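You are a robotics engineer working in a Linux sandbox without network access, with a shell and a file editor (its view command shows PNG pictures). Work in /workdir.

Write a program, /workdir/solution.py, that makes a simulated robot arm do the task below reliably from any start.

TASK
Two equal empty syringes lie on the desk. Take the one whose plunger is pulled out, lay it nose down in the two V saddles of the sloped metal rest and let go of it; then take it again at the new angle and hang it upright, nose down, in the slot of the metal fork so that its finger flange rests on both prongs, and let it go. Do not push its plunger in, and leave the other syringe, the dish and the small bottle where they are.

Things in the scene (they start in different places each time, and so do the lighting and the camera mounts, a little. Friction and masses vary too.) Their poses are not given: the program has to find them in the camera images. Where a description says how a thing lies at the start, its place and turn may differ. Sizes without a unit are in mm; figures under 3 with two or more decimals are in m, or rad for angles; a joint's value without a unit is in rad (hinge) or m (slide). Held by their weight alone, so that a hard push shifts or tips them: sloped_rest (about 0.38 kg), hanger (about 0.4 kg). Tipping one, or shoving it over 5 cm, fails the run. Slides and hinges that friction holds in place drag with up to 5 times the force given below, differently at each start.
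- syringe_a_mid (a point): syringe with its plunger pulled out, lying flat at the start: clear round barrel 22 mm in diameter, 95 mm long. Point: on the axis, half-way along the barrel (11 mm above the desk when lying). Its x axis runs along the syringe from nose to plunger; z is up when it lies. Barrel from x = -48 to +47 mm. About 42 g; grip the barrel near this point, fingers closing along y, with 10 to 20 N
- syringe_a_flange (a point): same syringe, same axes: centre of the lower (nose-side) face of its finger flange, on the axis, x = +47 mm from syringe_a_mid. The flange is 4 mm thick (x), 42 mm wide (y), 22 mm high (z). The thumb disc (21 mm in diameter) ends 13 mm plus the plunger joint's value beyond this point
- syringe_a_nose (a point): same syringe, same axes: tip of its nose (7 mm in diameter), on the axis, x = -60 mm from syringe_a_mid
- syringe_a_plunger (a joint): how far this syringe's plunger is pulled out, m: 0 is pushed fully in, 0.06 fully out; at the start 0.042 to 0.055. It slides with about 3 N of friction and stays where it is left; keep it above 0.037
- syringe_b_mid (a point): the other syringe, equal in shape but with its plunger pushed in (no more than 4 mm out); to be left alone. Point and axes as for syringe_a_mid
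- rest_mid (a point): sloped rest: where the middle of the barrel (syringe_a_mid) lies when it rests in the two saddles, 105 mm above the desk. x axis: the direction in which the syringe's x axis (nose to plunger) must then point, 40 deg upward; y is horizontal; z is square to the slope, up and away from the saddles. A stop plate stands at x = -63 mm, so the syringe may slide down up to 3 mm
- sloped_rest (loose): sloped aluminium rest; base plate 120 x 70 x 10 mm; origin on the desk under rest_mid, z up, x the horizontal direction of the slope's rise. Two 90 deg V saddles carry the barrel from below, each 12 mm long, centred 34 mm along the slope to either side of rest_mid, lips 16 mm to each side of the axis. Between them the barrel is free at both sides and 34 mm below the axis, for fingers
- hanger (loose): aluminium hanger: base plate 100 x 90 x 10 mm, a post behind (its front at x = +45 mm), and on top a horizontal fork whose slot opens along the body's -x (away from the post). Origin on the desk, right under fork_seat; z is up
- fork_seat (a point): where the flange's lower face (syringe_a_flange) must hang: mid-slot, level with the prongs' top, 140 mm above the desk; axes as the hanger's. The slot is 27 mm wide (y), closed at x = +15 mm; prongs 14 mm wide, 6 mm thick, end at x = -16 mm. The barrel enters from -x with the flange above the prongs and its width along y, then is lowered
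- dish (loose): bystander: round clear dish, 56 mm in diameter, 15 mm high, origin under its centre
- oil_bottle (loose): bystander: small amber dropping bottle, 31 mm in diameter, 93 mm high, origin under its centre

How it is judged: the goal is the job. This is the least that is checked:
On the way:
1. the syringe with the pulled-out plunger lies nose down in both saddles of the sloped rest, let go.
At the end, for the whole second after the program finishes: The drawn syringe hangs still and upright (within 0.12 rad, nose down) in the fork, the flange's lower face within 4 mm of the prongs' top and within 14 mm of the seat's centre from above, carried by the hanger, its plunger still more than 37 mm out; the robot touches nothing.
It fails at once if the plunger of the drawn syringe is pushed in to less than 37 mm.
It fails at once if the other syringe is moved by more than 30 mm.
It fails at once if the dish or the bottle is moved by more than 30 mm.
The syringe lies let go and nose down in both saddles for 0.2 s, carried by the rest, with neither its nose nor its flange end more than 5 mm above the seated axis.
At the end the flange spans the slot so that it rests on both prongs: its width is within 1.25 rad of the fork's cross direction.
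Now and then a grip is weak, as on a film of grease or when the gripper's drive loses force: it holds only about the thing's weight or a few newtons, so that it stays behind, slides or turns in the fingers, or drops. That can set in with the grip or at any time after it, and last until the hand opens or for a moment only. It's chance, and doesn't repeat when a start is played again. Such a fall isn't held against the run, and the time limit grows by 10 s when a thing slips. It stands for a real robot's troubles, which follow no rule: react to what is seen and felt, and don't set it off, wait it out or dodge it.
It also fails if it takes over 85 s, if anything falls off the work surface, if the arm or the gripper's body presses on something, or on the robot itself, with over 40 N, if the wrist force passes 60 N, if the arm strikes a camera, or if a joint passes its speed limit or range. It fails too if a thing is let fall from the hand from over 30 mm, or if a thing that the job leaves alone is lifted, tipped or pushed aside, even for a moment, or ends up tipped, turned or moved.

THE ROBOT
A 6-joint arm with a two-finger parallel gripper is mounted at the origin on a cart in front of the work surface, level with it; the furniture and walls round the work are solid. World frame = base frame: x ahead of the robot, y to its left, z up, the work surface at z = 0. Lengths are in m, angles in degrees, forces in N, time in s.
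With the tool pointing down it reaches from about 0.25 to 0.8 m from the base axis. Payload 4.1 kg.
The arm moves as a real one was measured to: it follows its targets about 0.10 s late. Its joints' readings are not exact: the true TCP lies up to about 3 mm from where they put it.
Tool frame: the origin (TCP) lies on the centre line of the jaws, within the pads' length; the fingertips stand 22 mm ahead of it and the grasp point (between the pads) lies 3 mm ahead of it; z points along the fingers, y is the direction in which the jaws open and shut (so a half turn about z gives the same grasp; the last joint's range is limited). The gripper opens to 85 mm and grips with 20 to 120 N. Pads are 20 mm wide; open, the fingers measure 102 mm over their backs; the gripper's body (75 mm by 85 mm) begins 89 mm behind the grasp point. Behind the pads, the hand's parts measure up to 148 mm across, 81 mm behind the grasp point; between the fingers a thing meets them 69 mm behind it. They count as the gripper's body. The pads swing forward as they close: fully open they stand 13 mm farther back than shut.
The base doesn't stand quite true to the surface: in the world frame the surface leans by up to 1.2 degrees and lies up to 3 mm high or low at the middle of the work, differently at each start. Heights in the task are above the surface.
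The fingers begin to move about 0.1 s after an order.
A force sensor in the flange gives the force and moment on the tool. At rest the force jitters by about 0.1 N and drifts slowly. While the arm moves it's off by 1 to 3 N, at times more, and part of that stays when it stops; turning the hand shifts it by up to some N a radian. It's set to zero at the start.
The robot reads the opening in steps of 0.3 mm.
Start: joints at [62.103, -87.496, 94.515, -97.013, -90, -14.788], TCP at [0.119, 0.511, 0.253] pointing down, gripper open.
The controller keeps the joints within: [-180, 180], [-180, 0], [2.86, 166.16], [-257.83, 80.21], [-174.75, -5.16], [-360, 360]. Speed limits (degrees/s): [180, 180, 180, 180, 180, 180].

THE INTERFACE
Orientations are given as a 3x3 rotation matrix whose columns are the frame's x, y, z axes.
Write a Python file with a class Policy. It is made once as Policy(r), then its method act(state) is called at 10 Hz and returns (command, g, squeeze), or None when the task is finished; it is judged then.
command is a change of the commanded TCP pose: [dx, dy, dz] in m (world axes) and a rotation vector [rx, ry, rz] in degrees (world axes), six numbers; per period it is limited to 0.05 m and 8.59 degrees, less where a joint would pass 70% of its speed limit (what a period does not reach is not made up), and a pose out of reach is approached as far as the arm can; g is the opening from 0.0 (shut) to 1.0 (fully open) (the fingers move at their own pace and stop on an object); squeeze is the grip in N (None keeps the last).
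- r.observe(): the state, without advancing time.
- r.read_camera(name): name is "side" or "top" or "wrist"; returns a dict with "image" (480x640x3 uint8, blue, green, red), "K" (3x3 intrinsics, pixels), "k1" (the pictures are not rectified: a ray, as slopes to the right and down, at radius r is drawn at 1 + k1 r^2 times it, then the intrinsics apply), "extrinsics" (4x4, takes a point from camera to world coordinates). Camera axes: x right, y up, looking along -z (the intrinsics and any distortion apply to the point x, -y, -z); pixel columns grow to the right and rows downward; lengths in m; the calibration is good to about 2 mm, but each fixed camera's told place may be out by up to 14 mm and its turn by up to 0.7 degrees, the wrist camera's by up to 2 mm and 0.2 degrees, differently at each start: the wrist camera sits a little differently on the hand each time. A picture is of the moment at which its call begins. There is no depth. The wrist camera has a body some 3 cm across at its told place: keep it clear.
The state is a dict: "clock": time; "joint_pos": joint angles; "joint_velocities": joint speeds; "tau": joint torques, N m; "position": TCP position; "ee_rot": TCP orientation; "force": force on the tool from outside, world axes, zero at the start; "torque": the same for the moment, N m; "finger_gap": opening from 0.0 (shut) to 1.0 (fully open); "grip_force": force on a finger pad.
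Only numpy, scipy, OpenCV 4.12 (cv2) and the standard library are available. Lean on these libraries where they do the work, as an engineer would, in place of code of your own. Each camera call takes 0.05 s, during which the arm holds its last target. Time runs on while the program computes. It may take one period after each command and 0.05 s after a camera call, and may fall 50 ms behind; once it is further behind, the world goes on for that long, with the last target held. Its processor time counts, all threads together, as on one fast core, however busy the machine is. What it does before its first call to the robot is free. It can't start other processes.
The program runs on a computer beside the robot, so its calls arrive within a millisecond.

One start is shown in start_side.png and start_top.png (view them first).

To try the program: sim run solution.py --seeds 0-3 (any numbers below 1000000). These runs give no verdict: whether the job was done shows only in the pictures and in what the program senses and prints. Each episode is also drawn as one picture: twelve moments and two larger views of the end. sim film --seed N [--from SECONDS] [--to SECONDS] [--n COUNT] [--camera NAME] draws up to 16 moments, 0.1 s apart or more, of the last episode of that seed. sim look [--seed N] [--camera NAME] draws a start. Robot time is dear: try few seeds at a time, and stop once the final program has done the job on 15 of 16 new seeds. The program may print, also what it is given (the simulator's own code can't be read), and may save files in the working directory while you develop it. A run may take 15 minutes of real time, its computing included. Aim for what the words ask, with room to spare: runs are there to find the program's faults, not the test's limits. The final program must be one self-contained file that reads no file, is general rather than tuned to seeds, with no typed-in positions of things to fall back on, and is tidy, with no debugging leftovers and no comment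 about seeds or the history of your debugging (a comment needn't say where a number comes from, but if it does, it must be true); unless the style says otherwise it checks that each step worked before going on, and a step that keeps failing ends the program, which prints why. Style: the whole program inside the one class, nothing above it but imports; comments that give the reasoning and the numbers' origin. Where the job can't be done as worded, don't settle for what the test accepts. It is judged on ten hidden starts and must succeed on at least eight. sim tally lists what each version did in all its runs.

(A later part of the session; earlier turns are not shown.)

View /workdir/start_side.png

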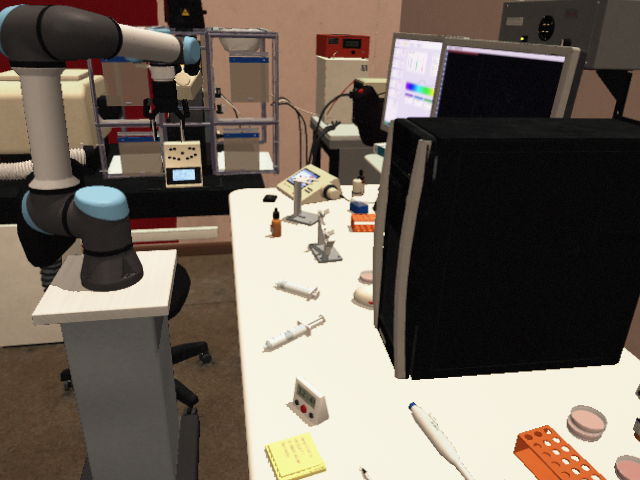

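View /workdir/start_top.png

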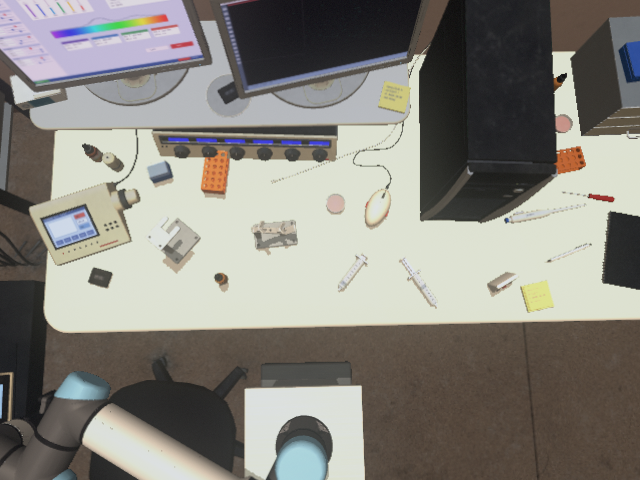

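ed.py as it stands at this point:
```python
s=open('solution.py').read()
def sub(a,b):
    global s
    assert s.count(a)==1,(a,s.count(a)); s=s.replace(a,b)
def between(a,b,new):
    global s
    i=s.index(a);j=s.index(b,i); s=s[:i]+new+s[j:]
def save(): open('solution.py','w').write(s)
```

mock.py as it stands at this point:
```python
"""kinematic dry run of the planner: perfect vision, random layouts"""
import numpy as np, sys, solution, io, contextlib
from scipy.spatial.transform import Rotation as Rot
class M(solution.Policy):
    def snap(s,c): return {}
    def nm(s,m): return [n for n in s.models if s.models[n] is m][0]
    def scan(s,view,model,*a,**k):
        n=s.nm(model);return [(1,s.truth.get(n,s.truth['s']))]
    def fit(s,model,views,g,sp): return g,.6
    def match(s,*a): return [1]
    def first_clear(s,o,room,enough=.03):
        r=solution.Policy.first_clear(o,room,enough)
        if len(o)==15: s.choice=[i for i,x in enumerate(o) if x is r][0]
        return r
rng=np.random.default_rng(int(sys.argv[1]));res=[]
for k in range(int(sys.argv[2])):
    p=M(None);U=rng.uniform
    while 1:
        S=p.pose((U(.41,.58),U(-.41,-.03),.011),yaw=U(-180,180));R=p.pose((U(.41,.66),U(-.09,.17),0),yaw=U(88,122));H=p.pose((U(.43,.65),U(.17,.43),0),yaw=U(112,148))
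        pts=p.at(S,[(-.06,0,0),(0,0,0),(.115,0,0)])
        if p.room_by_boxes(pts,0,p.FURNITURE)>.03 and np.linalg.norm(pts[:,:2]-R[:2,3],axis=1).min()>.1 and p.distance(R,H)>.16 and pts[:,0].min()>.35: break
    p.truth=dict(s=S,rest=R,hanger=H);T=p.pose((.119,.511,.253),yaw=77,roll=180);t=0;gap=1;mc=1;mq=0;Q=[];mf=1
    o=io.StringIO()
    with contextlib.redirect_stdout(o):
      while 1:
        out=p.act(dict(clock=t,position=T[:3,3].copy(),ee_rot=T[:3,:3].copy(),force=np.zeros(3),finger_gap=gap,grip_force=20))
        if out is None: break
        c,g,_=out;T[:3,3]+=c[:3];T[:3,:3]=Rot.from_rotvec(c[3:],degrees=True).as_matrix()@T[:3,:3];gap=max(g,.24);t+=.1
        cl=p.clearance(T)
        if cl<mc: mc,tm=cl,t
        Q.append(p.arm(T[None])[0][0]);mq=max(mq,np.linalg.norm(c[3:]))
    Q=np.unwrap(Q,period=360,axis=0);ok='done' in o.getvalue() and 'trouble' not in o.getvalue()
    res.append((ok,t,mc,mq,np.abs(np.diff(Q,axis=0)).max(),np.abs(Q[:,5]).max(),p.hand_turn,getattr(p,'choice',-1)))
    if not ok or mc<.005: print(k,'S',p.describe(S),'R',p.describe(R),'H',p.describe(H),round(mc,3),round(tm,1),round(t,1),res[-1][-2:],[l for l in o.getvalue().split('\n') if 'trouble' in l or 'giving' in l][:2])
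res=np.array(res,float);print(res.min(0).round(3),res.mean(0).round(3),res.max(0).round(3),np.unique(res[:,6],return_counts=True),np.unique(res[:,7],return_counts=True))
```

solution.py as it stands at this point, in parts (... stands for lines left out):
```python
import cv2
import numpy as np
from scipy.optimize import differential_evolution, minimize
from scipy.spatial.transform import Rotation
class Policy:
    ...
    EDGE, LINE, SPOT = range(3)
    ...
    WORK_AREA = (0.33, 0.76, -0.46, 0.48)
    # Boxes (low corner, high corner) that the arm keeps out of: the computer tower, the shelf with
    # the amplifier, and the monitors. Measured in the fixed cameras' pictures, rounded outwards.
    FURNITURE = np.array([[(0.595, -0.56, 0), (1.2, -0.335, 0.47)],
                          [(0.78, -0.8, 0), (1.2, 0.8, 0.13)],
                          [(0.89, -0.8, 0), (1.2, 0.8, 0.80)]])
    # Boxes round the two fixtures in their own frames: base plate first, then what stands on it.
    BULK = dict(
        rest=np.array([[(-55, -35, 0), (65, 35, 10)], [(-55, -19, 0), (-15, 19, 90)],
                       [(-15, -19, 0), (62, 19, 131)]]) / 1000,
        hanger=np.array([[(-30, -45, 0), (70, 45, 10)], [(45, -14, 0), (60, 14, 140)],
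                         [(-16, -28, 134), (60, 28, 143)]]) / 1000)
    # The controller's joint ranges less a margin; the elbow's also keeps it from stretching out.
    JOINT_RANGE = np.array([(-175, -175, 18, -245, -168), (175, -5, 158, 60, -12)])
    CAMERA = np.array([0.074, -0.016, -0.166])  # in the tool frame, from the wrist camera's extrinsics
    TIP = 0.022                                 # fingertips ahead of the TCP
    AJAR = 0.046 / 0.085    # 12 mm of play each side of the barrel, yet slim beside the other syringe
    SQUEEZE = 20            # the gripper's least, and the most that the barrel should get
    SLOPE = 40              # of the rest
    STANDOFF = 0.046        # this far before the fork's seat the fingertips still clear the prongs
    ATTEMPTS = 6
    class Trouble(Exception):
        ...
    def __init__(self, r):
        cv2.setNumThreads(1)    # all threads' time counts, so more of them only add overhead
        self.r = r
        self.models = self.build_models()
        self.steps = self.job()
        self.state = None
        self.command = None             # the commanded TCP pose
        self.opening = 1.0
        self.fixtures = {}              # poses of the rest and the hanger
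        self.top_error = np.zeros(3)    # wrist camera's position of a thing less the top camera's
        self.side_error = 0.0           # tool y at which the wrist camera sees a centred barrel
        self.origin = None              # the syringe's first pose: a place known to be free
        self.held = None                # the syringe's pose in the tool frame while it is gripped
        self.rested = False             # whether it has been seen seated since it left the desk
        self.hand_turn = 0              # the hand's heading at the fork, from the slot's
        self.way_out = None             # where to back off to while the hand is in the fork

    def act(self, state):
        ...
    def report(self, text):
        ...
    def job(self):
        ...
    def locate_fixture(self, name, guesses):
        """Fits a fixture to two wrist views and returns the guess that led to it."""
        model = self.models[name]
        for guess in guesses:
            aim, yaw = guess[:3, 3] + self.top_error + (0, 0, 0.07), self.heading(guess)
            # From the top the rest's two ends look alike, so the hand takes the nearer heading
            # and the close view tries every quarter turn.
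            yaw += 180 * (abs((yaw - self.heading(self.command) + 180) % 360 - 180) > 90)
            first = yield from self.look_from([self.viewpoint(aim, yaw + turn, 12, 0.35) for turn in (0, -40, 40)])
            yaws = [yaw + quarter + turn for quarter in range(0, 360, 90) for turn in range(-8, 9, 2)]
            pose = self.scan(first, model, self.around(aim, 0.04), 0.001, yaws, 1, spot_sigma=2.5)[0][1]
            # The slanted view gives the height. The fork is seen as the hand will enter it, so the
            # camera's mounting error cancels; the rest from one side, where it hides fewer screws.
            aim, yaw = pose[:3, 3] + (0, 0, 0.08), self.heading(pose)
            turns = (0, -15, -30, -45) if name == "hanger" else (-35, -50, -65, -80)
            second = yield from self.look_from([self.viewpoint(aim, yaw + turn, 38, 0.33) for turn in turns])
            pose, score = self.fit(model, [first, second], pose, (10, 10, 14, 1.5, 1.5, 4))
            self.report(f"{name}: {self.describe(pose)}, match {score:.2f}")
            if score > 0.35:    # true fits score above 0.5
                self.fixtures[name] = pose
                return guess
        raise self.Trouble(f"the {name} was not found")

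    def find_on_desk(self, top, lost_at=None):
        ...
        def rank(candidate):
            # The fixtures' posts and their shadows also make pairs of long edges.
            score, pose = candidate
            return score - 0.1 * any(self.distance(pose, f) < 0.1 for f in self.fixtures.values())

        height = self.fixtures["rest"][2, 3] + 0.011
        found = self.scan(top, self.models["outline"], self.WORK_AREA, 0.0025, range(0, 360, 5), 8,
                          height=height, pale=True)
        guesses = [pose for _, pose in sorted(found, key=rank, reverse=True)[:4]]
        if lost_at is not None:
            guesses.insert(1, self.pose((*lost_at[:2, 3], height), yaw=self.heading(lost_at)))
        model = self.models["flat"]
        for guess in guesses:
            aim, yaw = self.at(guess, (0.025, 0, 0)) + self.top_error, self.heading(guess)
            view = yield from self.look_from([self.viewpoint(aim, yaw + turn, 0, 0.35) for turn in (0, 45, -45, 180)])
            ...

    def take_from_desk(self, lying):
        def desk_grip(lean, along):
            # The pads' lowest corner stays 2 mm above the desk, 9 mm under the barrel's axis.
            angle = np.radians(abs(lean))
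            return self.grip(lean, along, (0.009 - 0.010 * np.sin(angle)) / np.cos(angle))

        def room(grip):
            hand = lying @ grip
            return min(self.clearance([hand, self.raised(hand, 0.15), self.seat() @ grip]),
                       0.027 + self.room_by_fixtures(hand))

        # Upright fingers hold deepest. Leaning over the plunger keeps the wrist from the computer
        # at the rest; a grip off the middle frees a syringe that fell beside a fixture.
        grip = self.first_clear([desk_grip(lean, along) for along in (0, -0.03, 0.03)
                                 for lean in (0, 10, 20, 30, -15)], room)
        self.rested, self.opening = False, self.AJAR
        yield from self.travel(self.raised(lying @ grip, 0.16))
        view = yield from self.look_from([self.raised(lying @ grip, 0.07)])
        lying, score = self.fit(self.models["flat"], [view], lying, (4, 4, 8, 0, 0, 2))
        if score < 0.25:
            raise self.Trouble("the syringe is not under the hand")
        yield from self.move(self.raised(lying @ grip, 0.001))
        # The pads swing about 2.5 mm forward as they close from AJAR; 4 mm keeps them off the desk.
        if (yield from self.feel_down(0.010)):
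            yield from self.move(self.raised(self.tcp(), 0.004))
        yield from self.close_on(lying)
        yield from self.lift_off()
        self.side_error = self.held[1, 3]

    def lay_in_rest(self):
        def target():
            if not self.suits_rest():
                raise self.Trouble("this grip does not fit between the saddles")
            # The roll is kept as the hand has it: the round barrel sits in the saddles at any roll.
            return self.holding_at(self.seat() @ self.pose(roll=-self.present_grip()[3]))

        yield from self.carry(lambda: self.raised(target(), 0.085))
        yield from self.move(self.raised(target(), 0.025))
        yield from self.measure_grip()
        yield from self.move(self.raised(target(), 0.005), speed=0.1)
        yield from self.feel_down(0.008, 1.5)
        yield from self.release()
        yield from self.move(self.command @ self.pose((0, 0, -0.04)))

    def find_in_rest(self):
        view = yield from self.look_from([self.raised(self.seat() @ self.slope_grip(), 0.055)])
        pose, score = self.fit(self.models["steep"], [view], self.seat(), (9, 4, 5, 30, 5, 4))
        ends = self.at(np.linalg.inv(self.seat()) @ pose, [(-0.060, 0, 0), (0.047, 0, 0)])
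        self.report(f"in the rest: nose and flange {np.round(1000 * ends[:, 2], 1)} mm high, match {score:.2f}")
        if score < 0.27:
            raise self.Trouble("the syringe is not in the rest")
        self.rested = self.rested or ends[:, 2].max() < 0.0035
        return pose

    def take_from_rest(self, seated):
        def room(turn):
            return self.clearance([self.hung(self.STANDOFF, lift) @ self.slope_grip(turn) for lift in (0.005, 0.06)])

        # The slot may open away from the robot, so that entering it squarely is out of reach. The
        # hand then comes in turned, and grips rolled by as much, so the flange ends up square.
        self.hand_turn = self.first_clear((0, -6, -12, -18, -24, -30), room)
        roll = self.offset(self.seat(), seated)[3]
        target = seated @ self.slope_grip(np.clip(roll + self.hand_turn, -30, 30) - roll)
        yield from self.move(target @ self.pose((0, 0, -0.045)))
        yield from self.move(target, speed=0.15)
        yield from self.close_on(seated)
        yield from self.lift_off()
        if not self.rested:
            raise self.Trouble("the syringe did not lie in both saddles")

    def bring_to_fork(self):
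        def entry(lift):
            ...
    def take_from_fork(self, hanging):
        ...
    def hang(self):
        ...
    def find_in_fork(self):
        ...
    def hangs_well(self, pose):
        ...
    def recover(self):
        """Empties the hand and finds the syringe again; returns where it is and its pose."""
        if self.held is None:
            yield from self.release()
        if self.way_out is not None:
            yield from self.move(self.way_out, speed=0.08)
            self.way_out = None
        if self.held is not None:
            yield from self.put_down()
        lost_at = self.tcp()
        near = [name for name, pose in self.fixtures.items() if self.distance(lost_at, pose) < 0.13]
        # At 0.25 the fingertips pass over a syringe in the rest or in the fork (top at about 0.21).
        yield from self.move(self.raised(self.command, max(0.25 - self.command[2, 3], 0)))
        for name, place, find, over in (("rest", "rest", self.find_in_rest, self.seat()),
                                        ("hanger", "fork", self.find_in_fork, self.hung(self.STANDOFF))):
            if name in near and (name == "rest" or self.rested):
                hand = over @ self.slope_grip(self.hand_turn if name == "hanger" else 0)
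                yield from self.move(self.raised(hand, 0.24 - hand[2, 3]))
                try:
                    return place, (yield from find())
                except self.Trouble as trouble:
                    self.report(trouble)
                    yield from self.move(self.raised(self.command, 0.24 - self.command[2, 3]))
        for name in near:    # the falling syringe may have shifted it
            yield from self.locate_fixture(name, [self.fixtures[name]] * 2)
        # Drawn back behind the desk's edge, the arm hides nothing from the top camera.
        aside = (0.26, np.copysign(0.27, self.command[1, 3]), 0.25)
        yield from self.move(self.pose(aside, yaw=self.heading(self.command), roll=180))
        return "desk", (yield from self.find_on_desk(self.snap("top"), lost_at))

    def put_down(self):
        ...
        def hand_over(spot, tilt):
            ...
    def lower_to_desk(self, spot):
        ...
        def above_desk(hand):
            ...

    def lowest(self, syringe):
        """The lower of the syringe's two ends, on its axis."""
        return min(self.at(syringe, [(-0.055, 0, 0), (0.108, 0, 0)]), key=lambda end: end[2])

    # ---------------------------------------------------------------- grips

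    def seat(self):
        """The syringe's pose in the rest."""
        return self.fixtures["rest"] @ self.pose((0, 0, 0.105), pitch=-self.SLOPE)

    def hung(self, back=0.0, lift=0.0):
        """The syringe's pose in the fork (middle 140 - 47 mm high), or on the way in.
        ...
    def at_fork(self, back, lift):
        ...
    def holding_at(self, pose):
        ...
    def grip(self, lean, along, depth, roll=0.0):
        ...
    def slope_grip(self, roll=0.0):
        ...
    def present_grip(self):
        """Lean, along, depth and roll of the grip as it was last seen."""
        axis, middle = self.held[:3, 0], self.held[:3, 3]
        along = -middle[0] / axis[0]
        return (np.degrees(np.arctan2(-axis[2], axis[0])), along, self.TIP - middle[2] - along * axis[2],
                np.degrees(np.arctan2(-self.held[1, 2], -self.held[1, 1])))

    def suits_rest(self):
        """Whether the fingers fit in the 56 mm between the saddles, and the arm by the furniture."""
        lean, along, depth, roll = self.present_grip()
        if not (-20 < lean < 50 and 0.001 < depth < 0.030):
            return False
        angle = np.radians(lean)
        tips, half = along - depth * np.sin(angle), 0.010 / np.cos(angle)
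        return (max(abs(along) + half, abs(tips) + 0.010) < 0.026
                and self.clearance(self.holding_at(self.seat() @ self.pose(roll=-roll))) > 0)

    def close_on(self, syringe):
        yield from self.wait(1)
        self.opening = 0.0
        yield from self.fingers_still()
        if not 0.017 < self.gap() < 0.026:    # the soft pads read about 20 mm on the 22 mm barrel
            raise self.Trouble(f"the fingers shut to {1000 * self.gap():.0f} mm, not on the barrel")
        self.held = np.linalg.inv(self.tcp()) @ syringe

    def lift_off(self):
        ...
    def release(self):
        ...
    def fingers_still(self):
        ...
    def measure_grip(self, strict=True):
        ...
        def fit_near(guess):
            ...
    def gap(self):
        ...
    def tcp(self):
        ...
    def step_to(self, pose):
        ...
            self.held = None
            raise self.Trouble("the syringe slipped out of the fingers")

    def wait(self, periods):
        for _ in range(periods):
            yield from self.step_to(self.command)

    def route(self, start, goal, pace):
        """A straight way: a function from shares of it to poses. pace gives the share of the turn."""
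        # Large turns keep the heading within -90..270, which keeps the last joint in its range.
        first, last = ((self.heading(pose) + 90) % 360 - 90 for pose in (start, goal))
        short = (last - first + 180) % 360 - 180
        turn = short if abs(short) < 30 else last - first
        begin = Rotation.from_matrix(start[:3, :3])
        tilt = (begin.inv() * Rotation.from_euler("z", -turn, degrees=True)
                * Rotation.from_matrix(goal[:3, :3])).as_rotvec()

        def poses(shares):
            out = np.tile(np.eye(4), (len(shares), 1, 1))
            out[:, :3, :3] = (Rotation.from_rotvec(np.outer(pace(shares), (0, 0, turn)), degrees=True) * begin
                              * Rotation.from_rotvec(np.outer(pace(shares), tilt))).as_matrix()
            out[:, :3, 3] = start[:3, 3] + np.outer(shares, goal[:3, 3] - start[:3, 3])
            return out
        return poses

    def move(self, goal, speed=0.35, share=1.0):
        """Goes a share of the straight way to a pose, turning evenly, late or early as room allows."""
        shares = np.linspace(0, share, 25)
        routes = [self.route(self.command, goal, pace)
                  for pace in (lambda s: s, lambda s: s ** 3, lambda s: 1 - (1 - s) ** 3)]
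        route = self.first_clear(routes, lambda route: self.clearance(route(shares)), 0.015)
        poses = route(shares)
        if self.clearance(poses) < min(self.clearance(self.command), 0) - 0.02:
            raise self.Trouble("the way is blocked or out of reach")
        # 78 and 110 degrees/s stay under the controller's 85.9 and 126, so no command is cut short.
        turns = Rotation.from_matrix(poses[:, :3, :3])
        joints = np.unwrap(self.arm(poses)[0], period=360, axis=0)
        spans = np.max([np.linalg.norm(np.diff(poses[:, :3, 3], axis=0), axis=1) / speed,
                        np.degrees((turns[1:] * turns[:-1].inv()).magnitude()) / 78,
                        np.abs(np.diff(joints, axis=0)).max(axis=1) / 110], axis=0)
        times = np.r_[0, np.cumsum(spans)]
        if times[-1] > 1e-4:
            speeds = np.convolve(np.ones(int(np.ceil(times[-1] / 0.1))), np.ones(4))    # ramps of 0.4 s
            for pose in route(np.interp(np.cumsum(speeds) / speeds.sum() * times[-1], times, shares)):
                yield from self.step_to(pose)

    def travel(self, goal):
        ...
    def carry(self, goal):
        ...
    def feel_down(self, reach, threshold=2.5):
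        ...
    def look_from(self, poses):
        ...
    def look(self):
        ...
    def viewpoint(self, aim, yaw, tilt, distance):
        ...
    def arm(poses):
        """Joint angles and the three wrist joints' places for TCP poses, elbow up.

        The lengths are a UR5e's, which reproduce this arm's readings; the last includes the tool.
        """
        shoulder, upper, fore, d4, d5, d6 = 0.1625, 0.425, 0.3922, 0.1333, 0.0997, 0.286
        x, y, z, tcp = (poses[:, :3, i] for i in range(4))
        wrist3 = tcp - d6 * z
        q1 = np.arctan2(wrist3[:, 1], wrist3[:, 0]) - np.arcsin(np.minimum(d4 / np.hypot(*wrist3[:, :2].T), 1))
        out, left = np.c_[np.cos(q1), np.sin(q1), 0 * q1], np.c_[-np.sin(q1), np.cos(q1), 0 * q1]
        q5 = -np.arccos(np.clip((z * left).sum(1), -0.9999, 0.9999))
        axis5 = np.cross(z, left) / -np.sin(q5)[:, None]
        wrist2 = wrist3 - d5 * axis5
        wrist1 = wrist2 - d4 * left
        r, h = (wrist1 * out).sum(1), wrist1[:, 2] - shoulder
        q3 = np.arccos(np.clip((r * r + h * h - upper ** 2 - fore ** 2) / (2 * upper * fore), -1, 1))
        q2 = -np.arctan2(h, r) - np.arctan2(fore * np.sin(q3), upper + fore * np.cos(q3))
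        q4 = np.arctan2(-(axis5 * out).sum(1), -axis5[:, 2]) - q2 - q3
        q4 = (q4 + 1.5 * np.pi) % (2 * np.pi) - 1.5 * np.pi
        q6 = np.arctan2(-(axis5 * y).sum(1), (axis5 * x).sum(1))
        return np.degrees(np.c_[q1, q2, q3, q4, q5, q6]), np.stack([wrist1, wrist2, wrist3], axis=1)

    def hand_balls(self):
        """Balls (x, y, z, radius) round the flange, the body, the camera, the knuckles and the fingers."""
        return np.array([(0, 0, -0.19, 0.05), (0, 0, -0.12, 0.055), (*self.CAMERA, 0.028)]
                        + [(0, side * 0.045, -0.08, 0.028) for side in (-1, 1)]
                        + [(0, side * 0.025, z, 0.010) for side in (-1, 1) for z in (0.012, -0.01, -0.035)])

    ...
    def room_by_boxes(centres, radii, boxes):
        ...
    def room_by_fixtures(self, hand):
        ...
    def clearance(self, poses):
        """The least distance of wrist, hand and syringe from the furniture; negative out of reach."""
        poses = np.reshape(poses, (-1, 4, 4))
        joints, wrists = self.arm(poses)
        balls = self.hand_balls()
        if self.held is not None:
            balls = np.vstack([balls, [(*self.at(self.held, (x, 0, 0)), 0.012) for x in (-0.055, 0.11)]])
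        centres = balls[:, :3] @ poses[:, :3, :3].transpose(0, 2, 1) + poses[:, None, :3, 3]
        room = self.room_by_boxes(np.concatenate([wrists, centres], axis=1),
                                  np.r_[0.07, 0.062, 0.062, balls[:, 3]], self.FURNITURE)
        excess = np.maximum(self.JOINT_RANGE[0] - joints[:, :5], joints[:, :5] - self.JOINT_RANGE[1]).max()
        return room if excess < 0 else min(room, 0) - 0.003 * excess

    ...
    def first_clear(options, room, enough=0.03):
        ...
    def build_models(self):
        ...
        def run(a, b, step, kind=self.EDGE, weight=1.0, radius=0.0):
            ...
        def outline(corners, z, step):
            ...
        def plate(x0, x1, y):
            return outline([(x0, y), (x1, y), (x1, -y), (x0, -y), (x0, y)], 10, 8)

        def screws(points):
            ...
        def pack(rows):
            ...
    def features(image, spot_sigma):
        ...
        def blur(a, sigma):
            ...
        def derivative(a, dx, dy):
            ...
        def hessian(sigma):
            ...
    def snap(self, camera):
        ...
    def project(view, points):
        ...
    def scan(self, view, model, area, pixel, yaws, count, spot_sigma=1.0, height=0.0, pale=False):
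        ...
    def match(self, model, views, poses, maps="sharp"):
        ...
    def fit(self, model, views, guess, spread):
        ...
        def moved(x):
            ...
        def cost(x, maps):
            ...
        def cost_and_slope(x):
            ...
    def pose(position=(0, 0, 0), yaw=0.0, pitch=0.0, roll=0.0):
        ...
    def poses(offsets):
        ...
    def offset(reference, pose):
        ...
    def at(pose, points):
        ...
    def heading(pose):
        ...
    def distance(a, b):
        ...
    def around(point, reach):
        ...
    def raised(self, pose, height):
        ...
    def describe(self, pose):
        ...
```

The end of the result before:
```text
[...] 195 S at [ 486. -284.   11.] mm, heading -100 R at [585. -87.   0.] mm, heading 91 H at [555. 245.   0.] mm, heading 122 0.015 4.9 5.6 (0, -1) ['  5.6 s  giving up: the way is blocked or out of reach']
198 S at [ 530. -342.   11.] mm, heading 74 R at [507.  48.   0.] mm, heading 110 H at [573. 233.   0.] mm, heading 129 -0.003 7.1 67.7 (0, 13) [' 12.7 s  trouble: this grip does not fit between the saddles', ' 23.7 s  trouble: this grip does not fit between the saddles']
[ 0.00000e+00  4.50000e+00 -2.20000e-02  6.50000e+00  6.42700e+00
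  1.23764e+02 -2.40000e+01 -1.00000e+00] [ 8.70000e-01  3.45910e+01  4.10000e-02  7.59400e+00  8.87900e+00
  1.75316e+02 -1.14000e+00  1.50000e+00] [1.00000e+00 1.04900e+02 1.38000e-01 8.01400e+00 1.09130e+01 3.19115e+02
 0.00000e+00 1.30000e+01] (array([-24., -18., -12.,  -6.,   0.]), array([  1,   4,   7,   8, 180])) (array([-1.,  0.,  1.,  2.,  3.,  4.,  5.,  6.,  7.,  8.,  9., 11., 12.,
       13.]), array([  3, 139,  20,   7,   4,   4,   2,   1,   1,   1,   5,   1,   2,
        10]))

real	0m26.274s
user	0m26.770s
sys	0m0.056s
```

```bash
cd /workdir; python3 - <<'E'
from ed import *
sub("        self.hand_turn = 0              # the hand's","        self.rest_roll = 0              # how far the syringe was rolled when laid in the rest\n        self.hand_turn = 0              # the hand's")
between("        def room(grip):\n            hand = lying","        self.rested, self.opening",'''        def room(grip):
            hand = lying @ grip
            return min(self.clearance([hand, self.raised(hand, 0.16)]), self.plan_rest(grip)[1])

        # Upright fingers hold deepest; a lean may keep the wrist from the computer. A grip off the
        # middle won't do for the rest, but frees a syringe that fell beside a fixture.
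        grips = [[desk_grip(lean, along) for lean in (0, 10, -10, 20, -15, 30)] for along in (0, -0.03, 0.03)]
        free = [[grip for grip in row if self.room_by_fixtures(lying @ grip) > 0] for row in grips]
        if not any(free):
            raise self.Trouble("the syringe lies too close to a fixture to be gripped")
        grip = self.first_clear(next(row for row in free if row), room)
''')
between("    def lay_in_rest","        yield from self.carry(lambda: self.raised(target",'''    def plan_rest(self, grip):
        """The roll at which to lay the syringe in the rest with a grip, and the room that leaves.

        The round barrel sits in the saddles at any roll, and rolling the hand towards the robot
        draws the wrist away from the computer.
        """
        def room(roll):
            hand = self.seat(roll) @ grip
            return self.clearance([hand, self.raised(hand, 0.085), hand @ self.pose((0, 0, -0.04))])

        roll = self.first_clear((0, -10, -20, -30, -40), room)
        return roll, room(roll)

    def lay_in_rest(self):
        def target():
            if not self.suits_rest():
                raise self.Trouble("this grip does not fit between the saddles")
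            return self.holding_at(self.seat(self.rest_roll))

        self.rest_roll = self.plan_rest(np.linalg.inv(self.held))[0]
''')
between("    def find_in_rest","        self.report(f\"in the rest",'''    def find_in_rest(self):
        seat = self.seat(self.rest_roll)
        view = yield from self.look_from([seat @ self.slope_grip() @ self.pose((0, 0, -0.055))])
        pose, score = self.fit(self.models["steep"], [view], seat, (9, 4, 5, 30, 5, 4))
        ends = self.at(np.linalg.inv(self.seat()) @ pose, [(-0.060, 0, 0), (0.047, 0, 0)])
''')
sub("np.clip(roll + self.hand_turn, -30, 30)","np.clip(roll + self.hand_turn, -40, 20)")
between("    def seat(self)","    def hung(",'''    def seat(self, roll=0.0):
        """The syringe's pose in the rest."""
        return self.fixtures["rest"] @ self.pose((0, 0, 0.105), pitch=-self.SLOPE, roll=roll)

''')
between("    def suits_rest","    def close_on",'''    def suits_rest(self):
        """Whether the fingers fit in the 56 mm between the saddles."""
        lean, along, depth, _ = self.present_grip()
        angle = np.radians(lean)
        reach = max(abs(along) + 0.010 / np.cos(angle), abs(along - depth * np.sin(angle)) + 0.010 * np.cos(angle))
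        return -25 < lean < 50 and 0.001 < depth < 0.030 and reach < 0.026

''')
sub('''def route(self, start, goal, pace):
        """A straight way: a function from shares of it to poses. pace gives the share of the turn."""''','''def route(self, start, goal, pace, bow):
        """A way as a function from shares of it to poses.

        pace gives the share of the turn; half-way it is bowed by bow towards the robot.
        """''')
sub("            return out\n        return poses","            out[:, 0, 3] -= bow * 4 * shares * (1 - shares)\n            return out\n        return poses")
sub('"""Goes a share of the straight way to a pose, turning evenly, late or early as room allows."""','"""Goes a share of the way to a pose: straight and turning evenly, unless the furniture is near."""')
between("        routes = [self.route(","        poses = route(shares)",'''        way = self.distance(self.command, goal)
        routes = [self.route(self.command, goal, pace, bow) for bow in (0, 0.25 * way, 0.5 * way)
                  for pace in (lambda s: s, lambda s: s ** 3, lambda s: 1 - (1 - s) ** 3)]
        enough = min(0.02, self.clearance([self.command, goal]) - 0.005)
        route = self.first_clear(routes, lambda route: self.clearance(route(shares)), enough)
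''')
sub('"""Joint angles and the three wrist joints\' places for TCP poses, elbow up.','"""Joint angles for TCP poses (elbow up), and the centres of balls round the wrist\'s housings.')
sub("        return np.degrees(np.c_[q1, q2, q3, q4, q5, q6]), np.stack([wrist1, wrist2, wrist3], axis=1)",
"""        centres = [wrist1, wrist1 - 0.02 * left, wrist2, wrist2 - 0.02 * axis5, wrist3, wrist3 - 0.02 * z]
        return np.degrees(np.c_[q1, q2, q3, q4, q5, q6]), np.stack(centres, axis=1)""")
sub("np.r_[0.07, 0.062, 0.062, balls[:, 3]]","np.r_[[0.048] * 6, balls[:, 3]]")
sub("(0, 0, -0.19, 0.05), (0, 0, -0.12, 0.055)","(0, 0, -0.19, 0.048), (0, 0, -0.12, 0.055)")
sub("second = yield from self.look_from([self.viewpoint(aim, yaw + turn, 38, 0.33) for turn in turns])","second = yield from self.look_from([self.viewpoint(aim, yaw + turn, tilt, 0.33)\n                                                for tilt in (38, 25) for turn in turns])")
sub("for turn in (0, -40, 40)])","for turn in (0, -30, -60)])")
sub("self.viewpoint(aim, yaw + turn, 0, 0.35) for turn in (0, 45, -45, 180)","self.viewpoint(aim, yaw + turn, 0, 0.35) for turn in (0, 45, -45, 90, -90)")
sub('self.find_in_rest, self.seat()),','self.find_in_rest, self.seat(self.rest_roll)),')
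save()
E
sed -i 's/if len(o)==15: s.choice=.*/if room.__qualname__.endswith("take_from_desk.<locals>.room"): s.choice=[i for i,x in enumerate(o) if x is r][0]/; s/U(.41,.58)/U(.41,.56)/; s/p.hand_turn,getattr/p.rest_roll,getattr/' mock.py; for i in 0 1 2; do python3 mock.py $i 130 > mk$i.txt & done; wait; cat mk?.txt
```

```text
11 S at [ 539. -316.   11.] mm, heading -129 R at [578.  96.   0.] mm, heading 94 H at [517. 407.   0.] mm, heading 132 -0.026 8.7 36.4 (0, 5) []
15 S at [ 505. -221.   11.] mm, heading -121 R at [578.  -7.   0.] mm, heading 112 H at [531. 302.   0.] mm, heading 140 -0.0 6.3 33.0 (0, 0) []
43 S at [ 523. -365.   11.] mm, heading -91 R at [612.  27.   0.] mm, heading 118 H at [562. 375.   0.] mm, heading 119 -0.008 8.6 36.6 (0, 5) []
98 S at [ 560. -380.   11.] mm, heading 75 R at [636. 143.   0.] mm, heading 118 H at [491. 276.   0.] mm, heading 130 0.1 4.5 5.0 (0, -1) ['  5.0 s  giving up: the way is blocked or out of reach']
99 S at [ 555. -309.   11.] mm, heading 58 R at [600. -52.   0.] mm, heading 118 H at [541. 419.   0.] mm, heading 144 -0.004 8.1 32.3 (0, 5) []
100 S at [ 539. -405.   11.] mm, heading -110 R at [654.  60.   0.] mm, heading 92 H at [431. 276.   0.] mm, heading 128 0.012 7.2 24.4 (0, 5) ['  7.4 s  trouble: the way is blocked or out of reach', ' 10.8 s  trouble: the way is blocked or out of reach']
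111 S at [ 520. -198.   11.] mm, heading -171 R at [497. -88.   0.] mm, heading 99 H at [533. 264.   0.] mm, heading 131 0.022 6.6 97.8 (-10, 0) [' 13.3 s  trouble: this grip does not fit between the saddles', ' 30.2 s  trouble: this grip does not fit between the saddles']
121 S at [ 533. -342.   11.] mm, heading -115 R at [649. -36.   0.] mm, heading 103 H at [467. 254.   0.] mm, heading 124 -0.026 8.7 36.3 (0, 5) []
[ 0.00000e+00  5.00000e+00 -2.60000e-02  7.04400e+00  6.42700e+00
  1.23764e+02 -4.00000e+01 -1.00000e+00] [ 9.77000e-01  3.22190e+01  4.50000e-02  7.59600e+00  8.99500e+00
  1.81217e+02 -3.23100e+00  4.69000e-01] [1.00000e+00 9.78000e+01 1.43000e-01 8.02900e+00 1.09000e+01 3.28104e+02
 0.00000e+00 5.00000e+00] (array([-40., -30., -20., -10.,   0.]), array([  3,   4,   4,  10, 109])) (array([-1.,  0.,  1.,  2.,  3.,  4.,  5.]), array([  1, 108,   5,   6,   1,   3,   6]))
6 S at [ 447. -118.   11.] mm, heading -104 R at [618. -74.   0.] mm, heading 116 H at [466. 268.   0.] mm, heading 123 0.004 5.0 34.3 (-40, 0) []
8 S at [ 559. -318.   11.] mm, heading -88 R at [428. -23.   0.] mm, heading 114 H at [584. 203.   0.] mm, heading 126 -0.012 15.2 34.5 (-10, 4) []
13 S at [ 537. -363.   11.] mm, heading 84 R at [457.  12.   0.] mm, heading 96 H at [615. 271.   0.] mm, heading 147 -0.01 8.2 32.2 (0, 5) []
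16 S at [ 522. -242.   11.] mm, heading -105 R at [636. -86.   0.] mm, heading 98 H at [650. 238.   0.] mm, heading 143 0.024 5.6 6.4 (0, -1) ['  6.4 s  giving up: the way is blocked or out of reach']
21 S at [ 518. -305.   11.] mm, heading -132 R at [421. -45.   0.] mm, heading 95 H at [548. 287.   0.] mm, heading 146 0.002 9.1 37.2 (0, 3) []
27 S at [ 523. -385.   11.] mm, heading -120 R at [479.  53.   0.] mm, heading 107 H at [540. 280.   0.] mm, heading 133 -0.016 9.0 36.3 (0, 5) []
53 S at [ 553. -324.   11.] mm, heading -121 R at [497. -68.   0.] mm, heading 110 H at [511. 316.   0.] mm, heading 145 0.009 8.1 24.8 (0, 5) ['  8.3 s  trouble: the way is blocked or out of reach', ' 11.6 s  trouble: the way is blocked or out of reach']
54 S at [539. -60.  11.] mm, heading 157 R at [557.  41.   0.] mm, heading 89 H at [453. 306.   0.] mm, heading 143 0.116 5.8 33.6 (0, 0) [' 12.5 s  trouble: this grip does not fit between the saddles']
74 S at [ 528. -389.   11.] mm, heading -99 R at [616.  70.   0.] mm, heading 105 H at [511. 204.   0.] mm, heading 128 -0.016 8.5 35.8 (0, 5) []
89 S at [ 554. -323.   11.] mm, heading 24 R at [546.   7.   0.] mm, heading 114 H at [459. 267.   0.] mm, heading 128 -0.003 6.4 31.4 (-30, 4) []
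111 S at [ 509. -354.   11.] mm, heading -99 R at [623. -71.   0.] mm, heading 113 H at [443. 302.   0.] mm, heading 134 0.003 8.7 36.8 (0, 5) []
115 S at [ 555. -317.   11.] mm, heading -131 R at [596.  86.   0.] mm, heading 103 H at [572. 415.   0.] mm, heading 142 0.013 7.9 24.8 (0, 5) ['  8.3 s  trouble: the way is blocked or out of reach', ' 11.6 s  trouble: the way is blocked or out of reach']
[ 0.00000e+00  6.40000e+00 -1.60000e-02  7.04400e+00  6.36900e+00
  1.29272e+02 -4.00000e+01 -1.00000e+00] [ 9.69000e-01  3.16920e+01  5.00000e-02  7.61100e+00  8.93600e+00
  1.78763e+02 -3.53800e+00  5.00000e-01] [1.00000e+00 3.72000e+01 1.65000e-01 8.03100e+00 1.09230e+01 3.22883e+02
 0.00000e+00 5.00000e+00] (array([-40., -30., -20., -10.,   0.]), array([  3,   6,   5,   6, 110])) (array([-1.,  0.,  1.,  2.,  3.,  4.,  5.]), array([  1, 110,   3,   1,   6,   2,   7]))
39 S at [ 531. -355.   11.] mm, heading -101 R at [411. 154.   0.] mm, heading 94 H at [613. 303.   0.] mm, heading 114 -0.02 8.5 36.4 (0, 5) []
41 S at [ 511. -242.   11.] mm, heading -128 R at [583. -65.   0.] mm, heading 120 H at [595. 355.   0.] mm, heading 140 0.024 5.4 6.1 (0, -1) ['  6.1 s  giving up: the way is blocked or out of reach']
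51 S at [ 510. -348.   11.] mm, heading -110 R at [569.  10.   0.] mm, heading 116 H at [491. 343.   0.] mm, heading 134 -0.002 8.7 36.2 (0, 5) []
53 S at [ 472. -237.   11.] mm, heading -105 R at [607. -70.   0.] mm, heading 120 H at [560. 416.   0.] mm, heading 132 -0.004 17.7 35.1 (-40, 0) []
82 S at [ 560. -358.   11.] mm, heading -90 R at [454.  12.   0.] mm, heading 96 H at [564. 268.   0.] mm, heading 131 0.063 2.9 5.6 (0, -1) ['  5.6 s  giving up: the way is blocked or out of reach']
96 S at [ 540. -364.   11.] mm, heading -101 R at [549. -73.   0.] mm, heading 113 H at [572. 339.   0.] mm, heading 125 -0.001 7.6 24.6 (0, 5) ['  8.1 s  trouble: the way is blocked or out of reach', ' 11.4 s  trouble: the way is blocked or out of reach']
[ 0.00000e+00  5.60000e+00 -2.00000e-02  7.04400e+00  6.54500e+00
  1.23111e+02 -4.00000e+01 -1.00000e+00] [ 9.77000e-01  3.16900e+01  4.70000e-02  7.61100e+00  8.97800e+00
  1.93864e+02 -4.92300e+00  2.00000e-01] [1.00000e+00 3.66000e+01 1.76000e-01 8.03100e+00 1.09770e+01 3.19411e+02
 0.00000e+00 5.00000e+00] (array([-40., -30., -20., -10.,   0.]), array([  5,   7,   6,  11, 101])) (array([-1.,  0.,  1.,  2.,  3.,  5.]), array([  2, 119,   3,   1,   1,   4]))
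```

```bash
cd /workdir; python3 - <<'E'
from ed import *
between("        def room(grip):\n            hand = lying","        self.rested, self.opening",'''        def room(lean, along):
            # Upright fingers hold deepest, so each 10 degrees of lean must gain 4 mm of room.
            hand = lying @ desk_grip(lean, along)
            return min(self.clearance([hand, self.raised(hand, 0.16)]), self.plan_rest(desk_grip(lean, along))[1],
                       0.02 + 3 * self.room_by_fixtures(hand)) - 0.0004 * abs(lean)

        # A grip off the middle won't do for the rest, but it frees a syringe that fell beside a
        # fixture: that one is then put down in the open and taken again.
        alongs = (0, -0.03, 0.03) if self.distance(lying, self.origin) > 0.05 else (0,)
        lean, along = self.first_clear([(lean, along) for along in alongs for lean in (0, 10, -10, 20, -15, 30)],
                                       lambda option: room(*option) - 0.6 * abs(option[1]), 0.018)
        grip = desk_grip(lean, along)
        if self.room_by_fixtures(lying @ grip) < -0.008:
            raise self.Trouble("the syringe lies too close to a fixture to be gripped")
''')
sub("""[(-55, -19, 0), (-15, 19, 90)],
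                       [(-15, -19, 0), (62, 19, 131)]]""","""[(-55, -11, 0), (-33, 11, 70)],
                       [(-33, -19, 0), (15, 19, 88)], [(15, -19, 0), (62, 19, 131)]]""")
sub("(0, side * 0.045, -0.08, 0.028)","(0, side * 0.042, -0.08, 0.025)")
sub('''def route(self, start, goal, pace, bow):''','''def route(self, start, goal, turn_pace, tilt_pace, bow):''')
sub("pace gives the share of the turn; half-way it is bowed by bow towards the robot.","The paces give the shares of the turn and of the tilt; half-way it bows towards the robot.")
sub("""(Rotation.from_rotvec(np.outer(pace(shares), (0, 0, turn)), degrees=True) * begin
                              * Rotation.from_rotvec(np.outer(pace(shares), tilt)))""","""(Rotation.from_rotvec(np.outer(turn_pace(shares), (0, 0, turn)), degrees=True)
                              * begin * Rotation.from_rotvec(np.outer(tilt_pace(shares), tilt)))""")
between("        way = self.distance(self.command, goal)\n        routes","        poses = route(shares)",'''        paces = (lambda s: s, lambda s: s ** 3, lambda s: 1 - (1 - s) ** 3)    # evenly, late, early
        bows = (0, 0.06, 0.13) if self.distance(self.command, goal) > 0.08 else (0,)
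        enough = min(0.02, self.clearance([self.command, goal]) - 0.005)
        route = self.first_clear([self.route(self.command, goal, turn, tilt, bow)
                                  for bow in bows for turn in paces for tilt in paces],
                                 lambda route: self.clearance(route(shares)), enough)
''')
save()
E
sed -i 's/if room.__qualname__.endswith("take_from_desk.<locals>.room")/if "take_from_desk.<locals>.<lambda>" in room.__qualname__/; s/ and pts\[:,0\].min()>.35/ and pts[:,0].min()>.35 and p.room_by_boxes(pts[1],0,p.FURNITURE)>(.09 if pts[1,1]<-.335 else .07)/' mock.py; for i in 0 1 2 3; do python3 mock.py $i 130 > mk$i.txt & done; wait; cat mk?.txt
```

```text
[ 1.00000e+00  2.97000e+01  1.80000e-02  6.73900e+00  6.42700e+00
  1.23764e+02 -4.00000e+01  0.00000e+00] [ 1.00000e+00  3.18870e+01  5.00000e-02  7.59400e+00  9.02600e+00
  1.79902e+02 -3.61500e+00  6.90000e-02] [1.00000e+00 3.77000e+01 1.43000e-01 7.84300e+00 1.09250e+01 3.05784e+02
 0.00000e+00 2.00000e+00] (array([-40., -30., -20., -10.,   0.]), array([  5,   2,   4,  13, 106])) (array([0., 1., 2.]), array([125,   1,   4]))
[ 1.00000e+00  2.85000e+01  8.00000e-03  7.09300e+00  6.36900e+00
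  1.29272e+02 -4.00000e+01  0.00000e+00] [ 1.00000e+00  3.18510e+01  5.50000e-02  7.59700e+00  8.93400e+00
  1.77763e+02 -3.84600e+00  0.00000e+00] [1.00000e+00 3.75000e+01 1.70000e-01 7.96200e+00 1.09230e+01 3.11296e+02
 0.00000e+00 0.00000e+00] (array([-40., -30., -20., -10.,   0.]), array([  3,   7,   4,   9, 107])) (array([0.]), array([130]))
[ 1.00000e+00  2.92000e+01  1.70000e-02  7.04400e+00  6.54500e+00
  1.23111e+02 -4.00000e+01  0.00000e+00] [ 1.00000e+00  3.19600e+01  5.30000e-02  7.58400e+00  8.96200e+00
  1.89804e+02 -5.23100e+00  1.50000e-02] [1.00000e+00 3.69000e+01 1.81000e-01 7.96600e+00 1.10130e+01 3.14248e+02
 0.00000e+00 2.00000e+00] (array([-40., -30., -20., -10.,   0.]), array([  6,   7,   6,  11, 100])) (array([0., 2.]), array([129,   1]))
[ 1.00000e+00  2.97000e+01  1.50000e-02  7.26600e+00  6.23500e+00
  1.27105e+02 -4.00000e+01  0.00000e+00] [ 1.00000e+00  3.19510e+01  4.60000e-02  7.57900e+00  8.79500e+00
  1.80373e+02 -6.07700e+00  1.85000e-01] [1.00000e+00 3.84000e+01 1.34000e-01 7.93900e+00 1.09650e+01 3.04931e+02
 0.00000e+00 4.00000e+00] (array([-40., -30., -20., -10.,   0.]), array([ 7,  4, 14, 11, 94])) (array([0., 1., 2., 4.]), array([119,   6,   1,   4]))
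```

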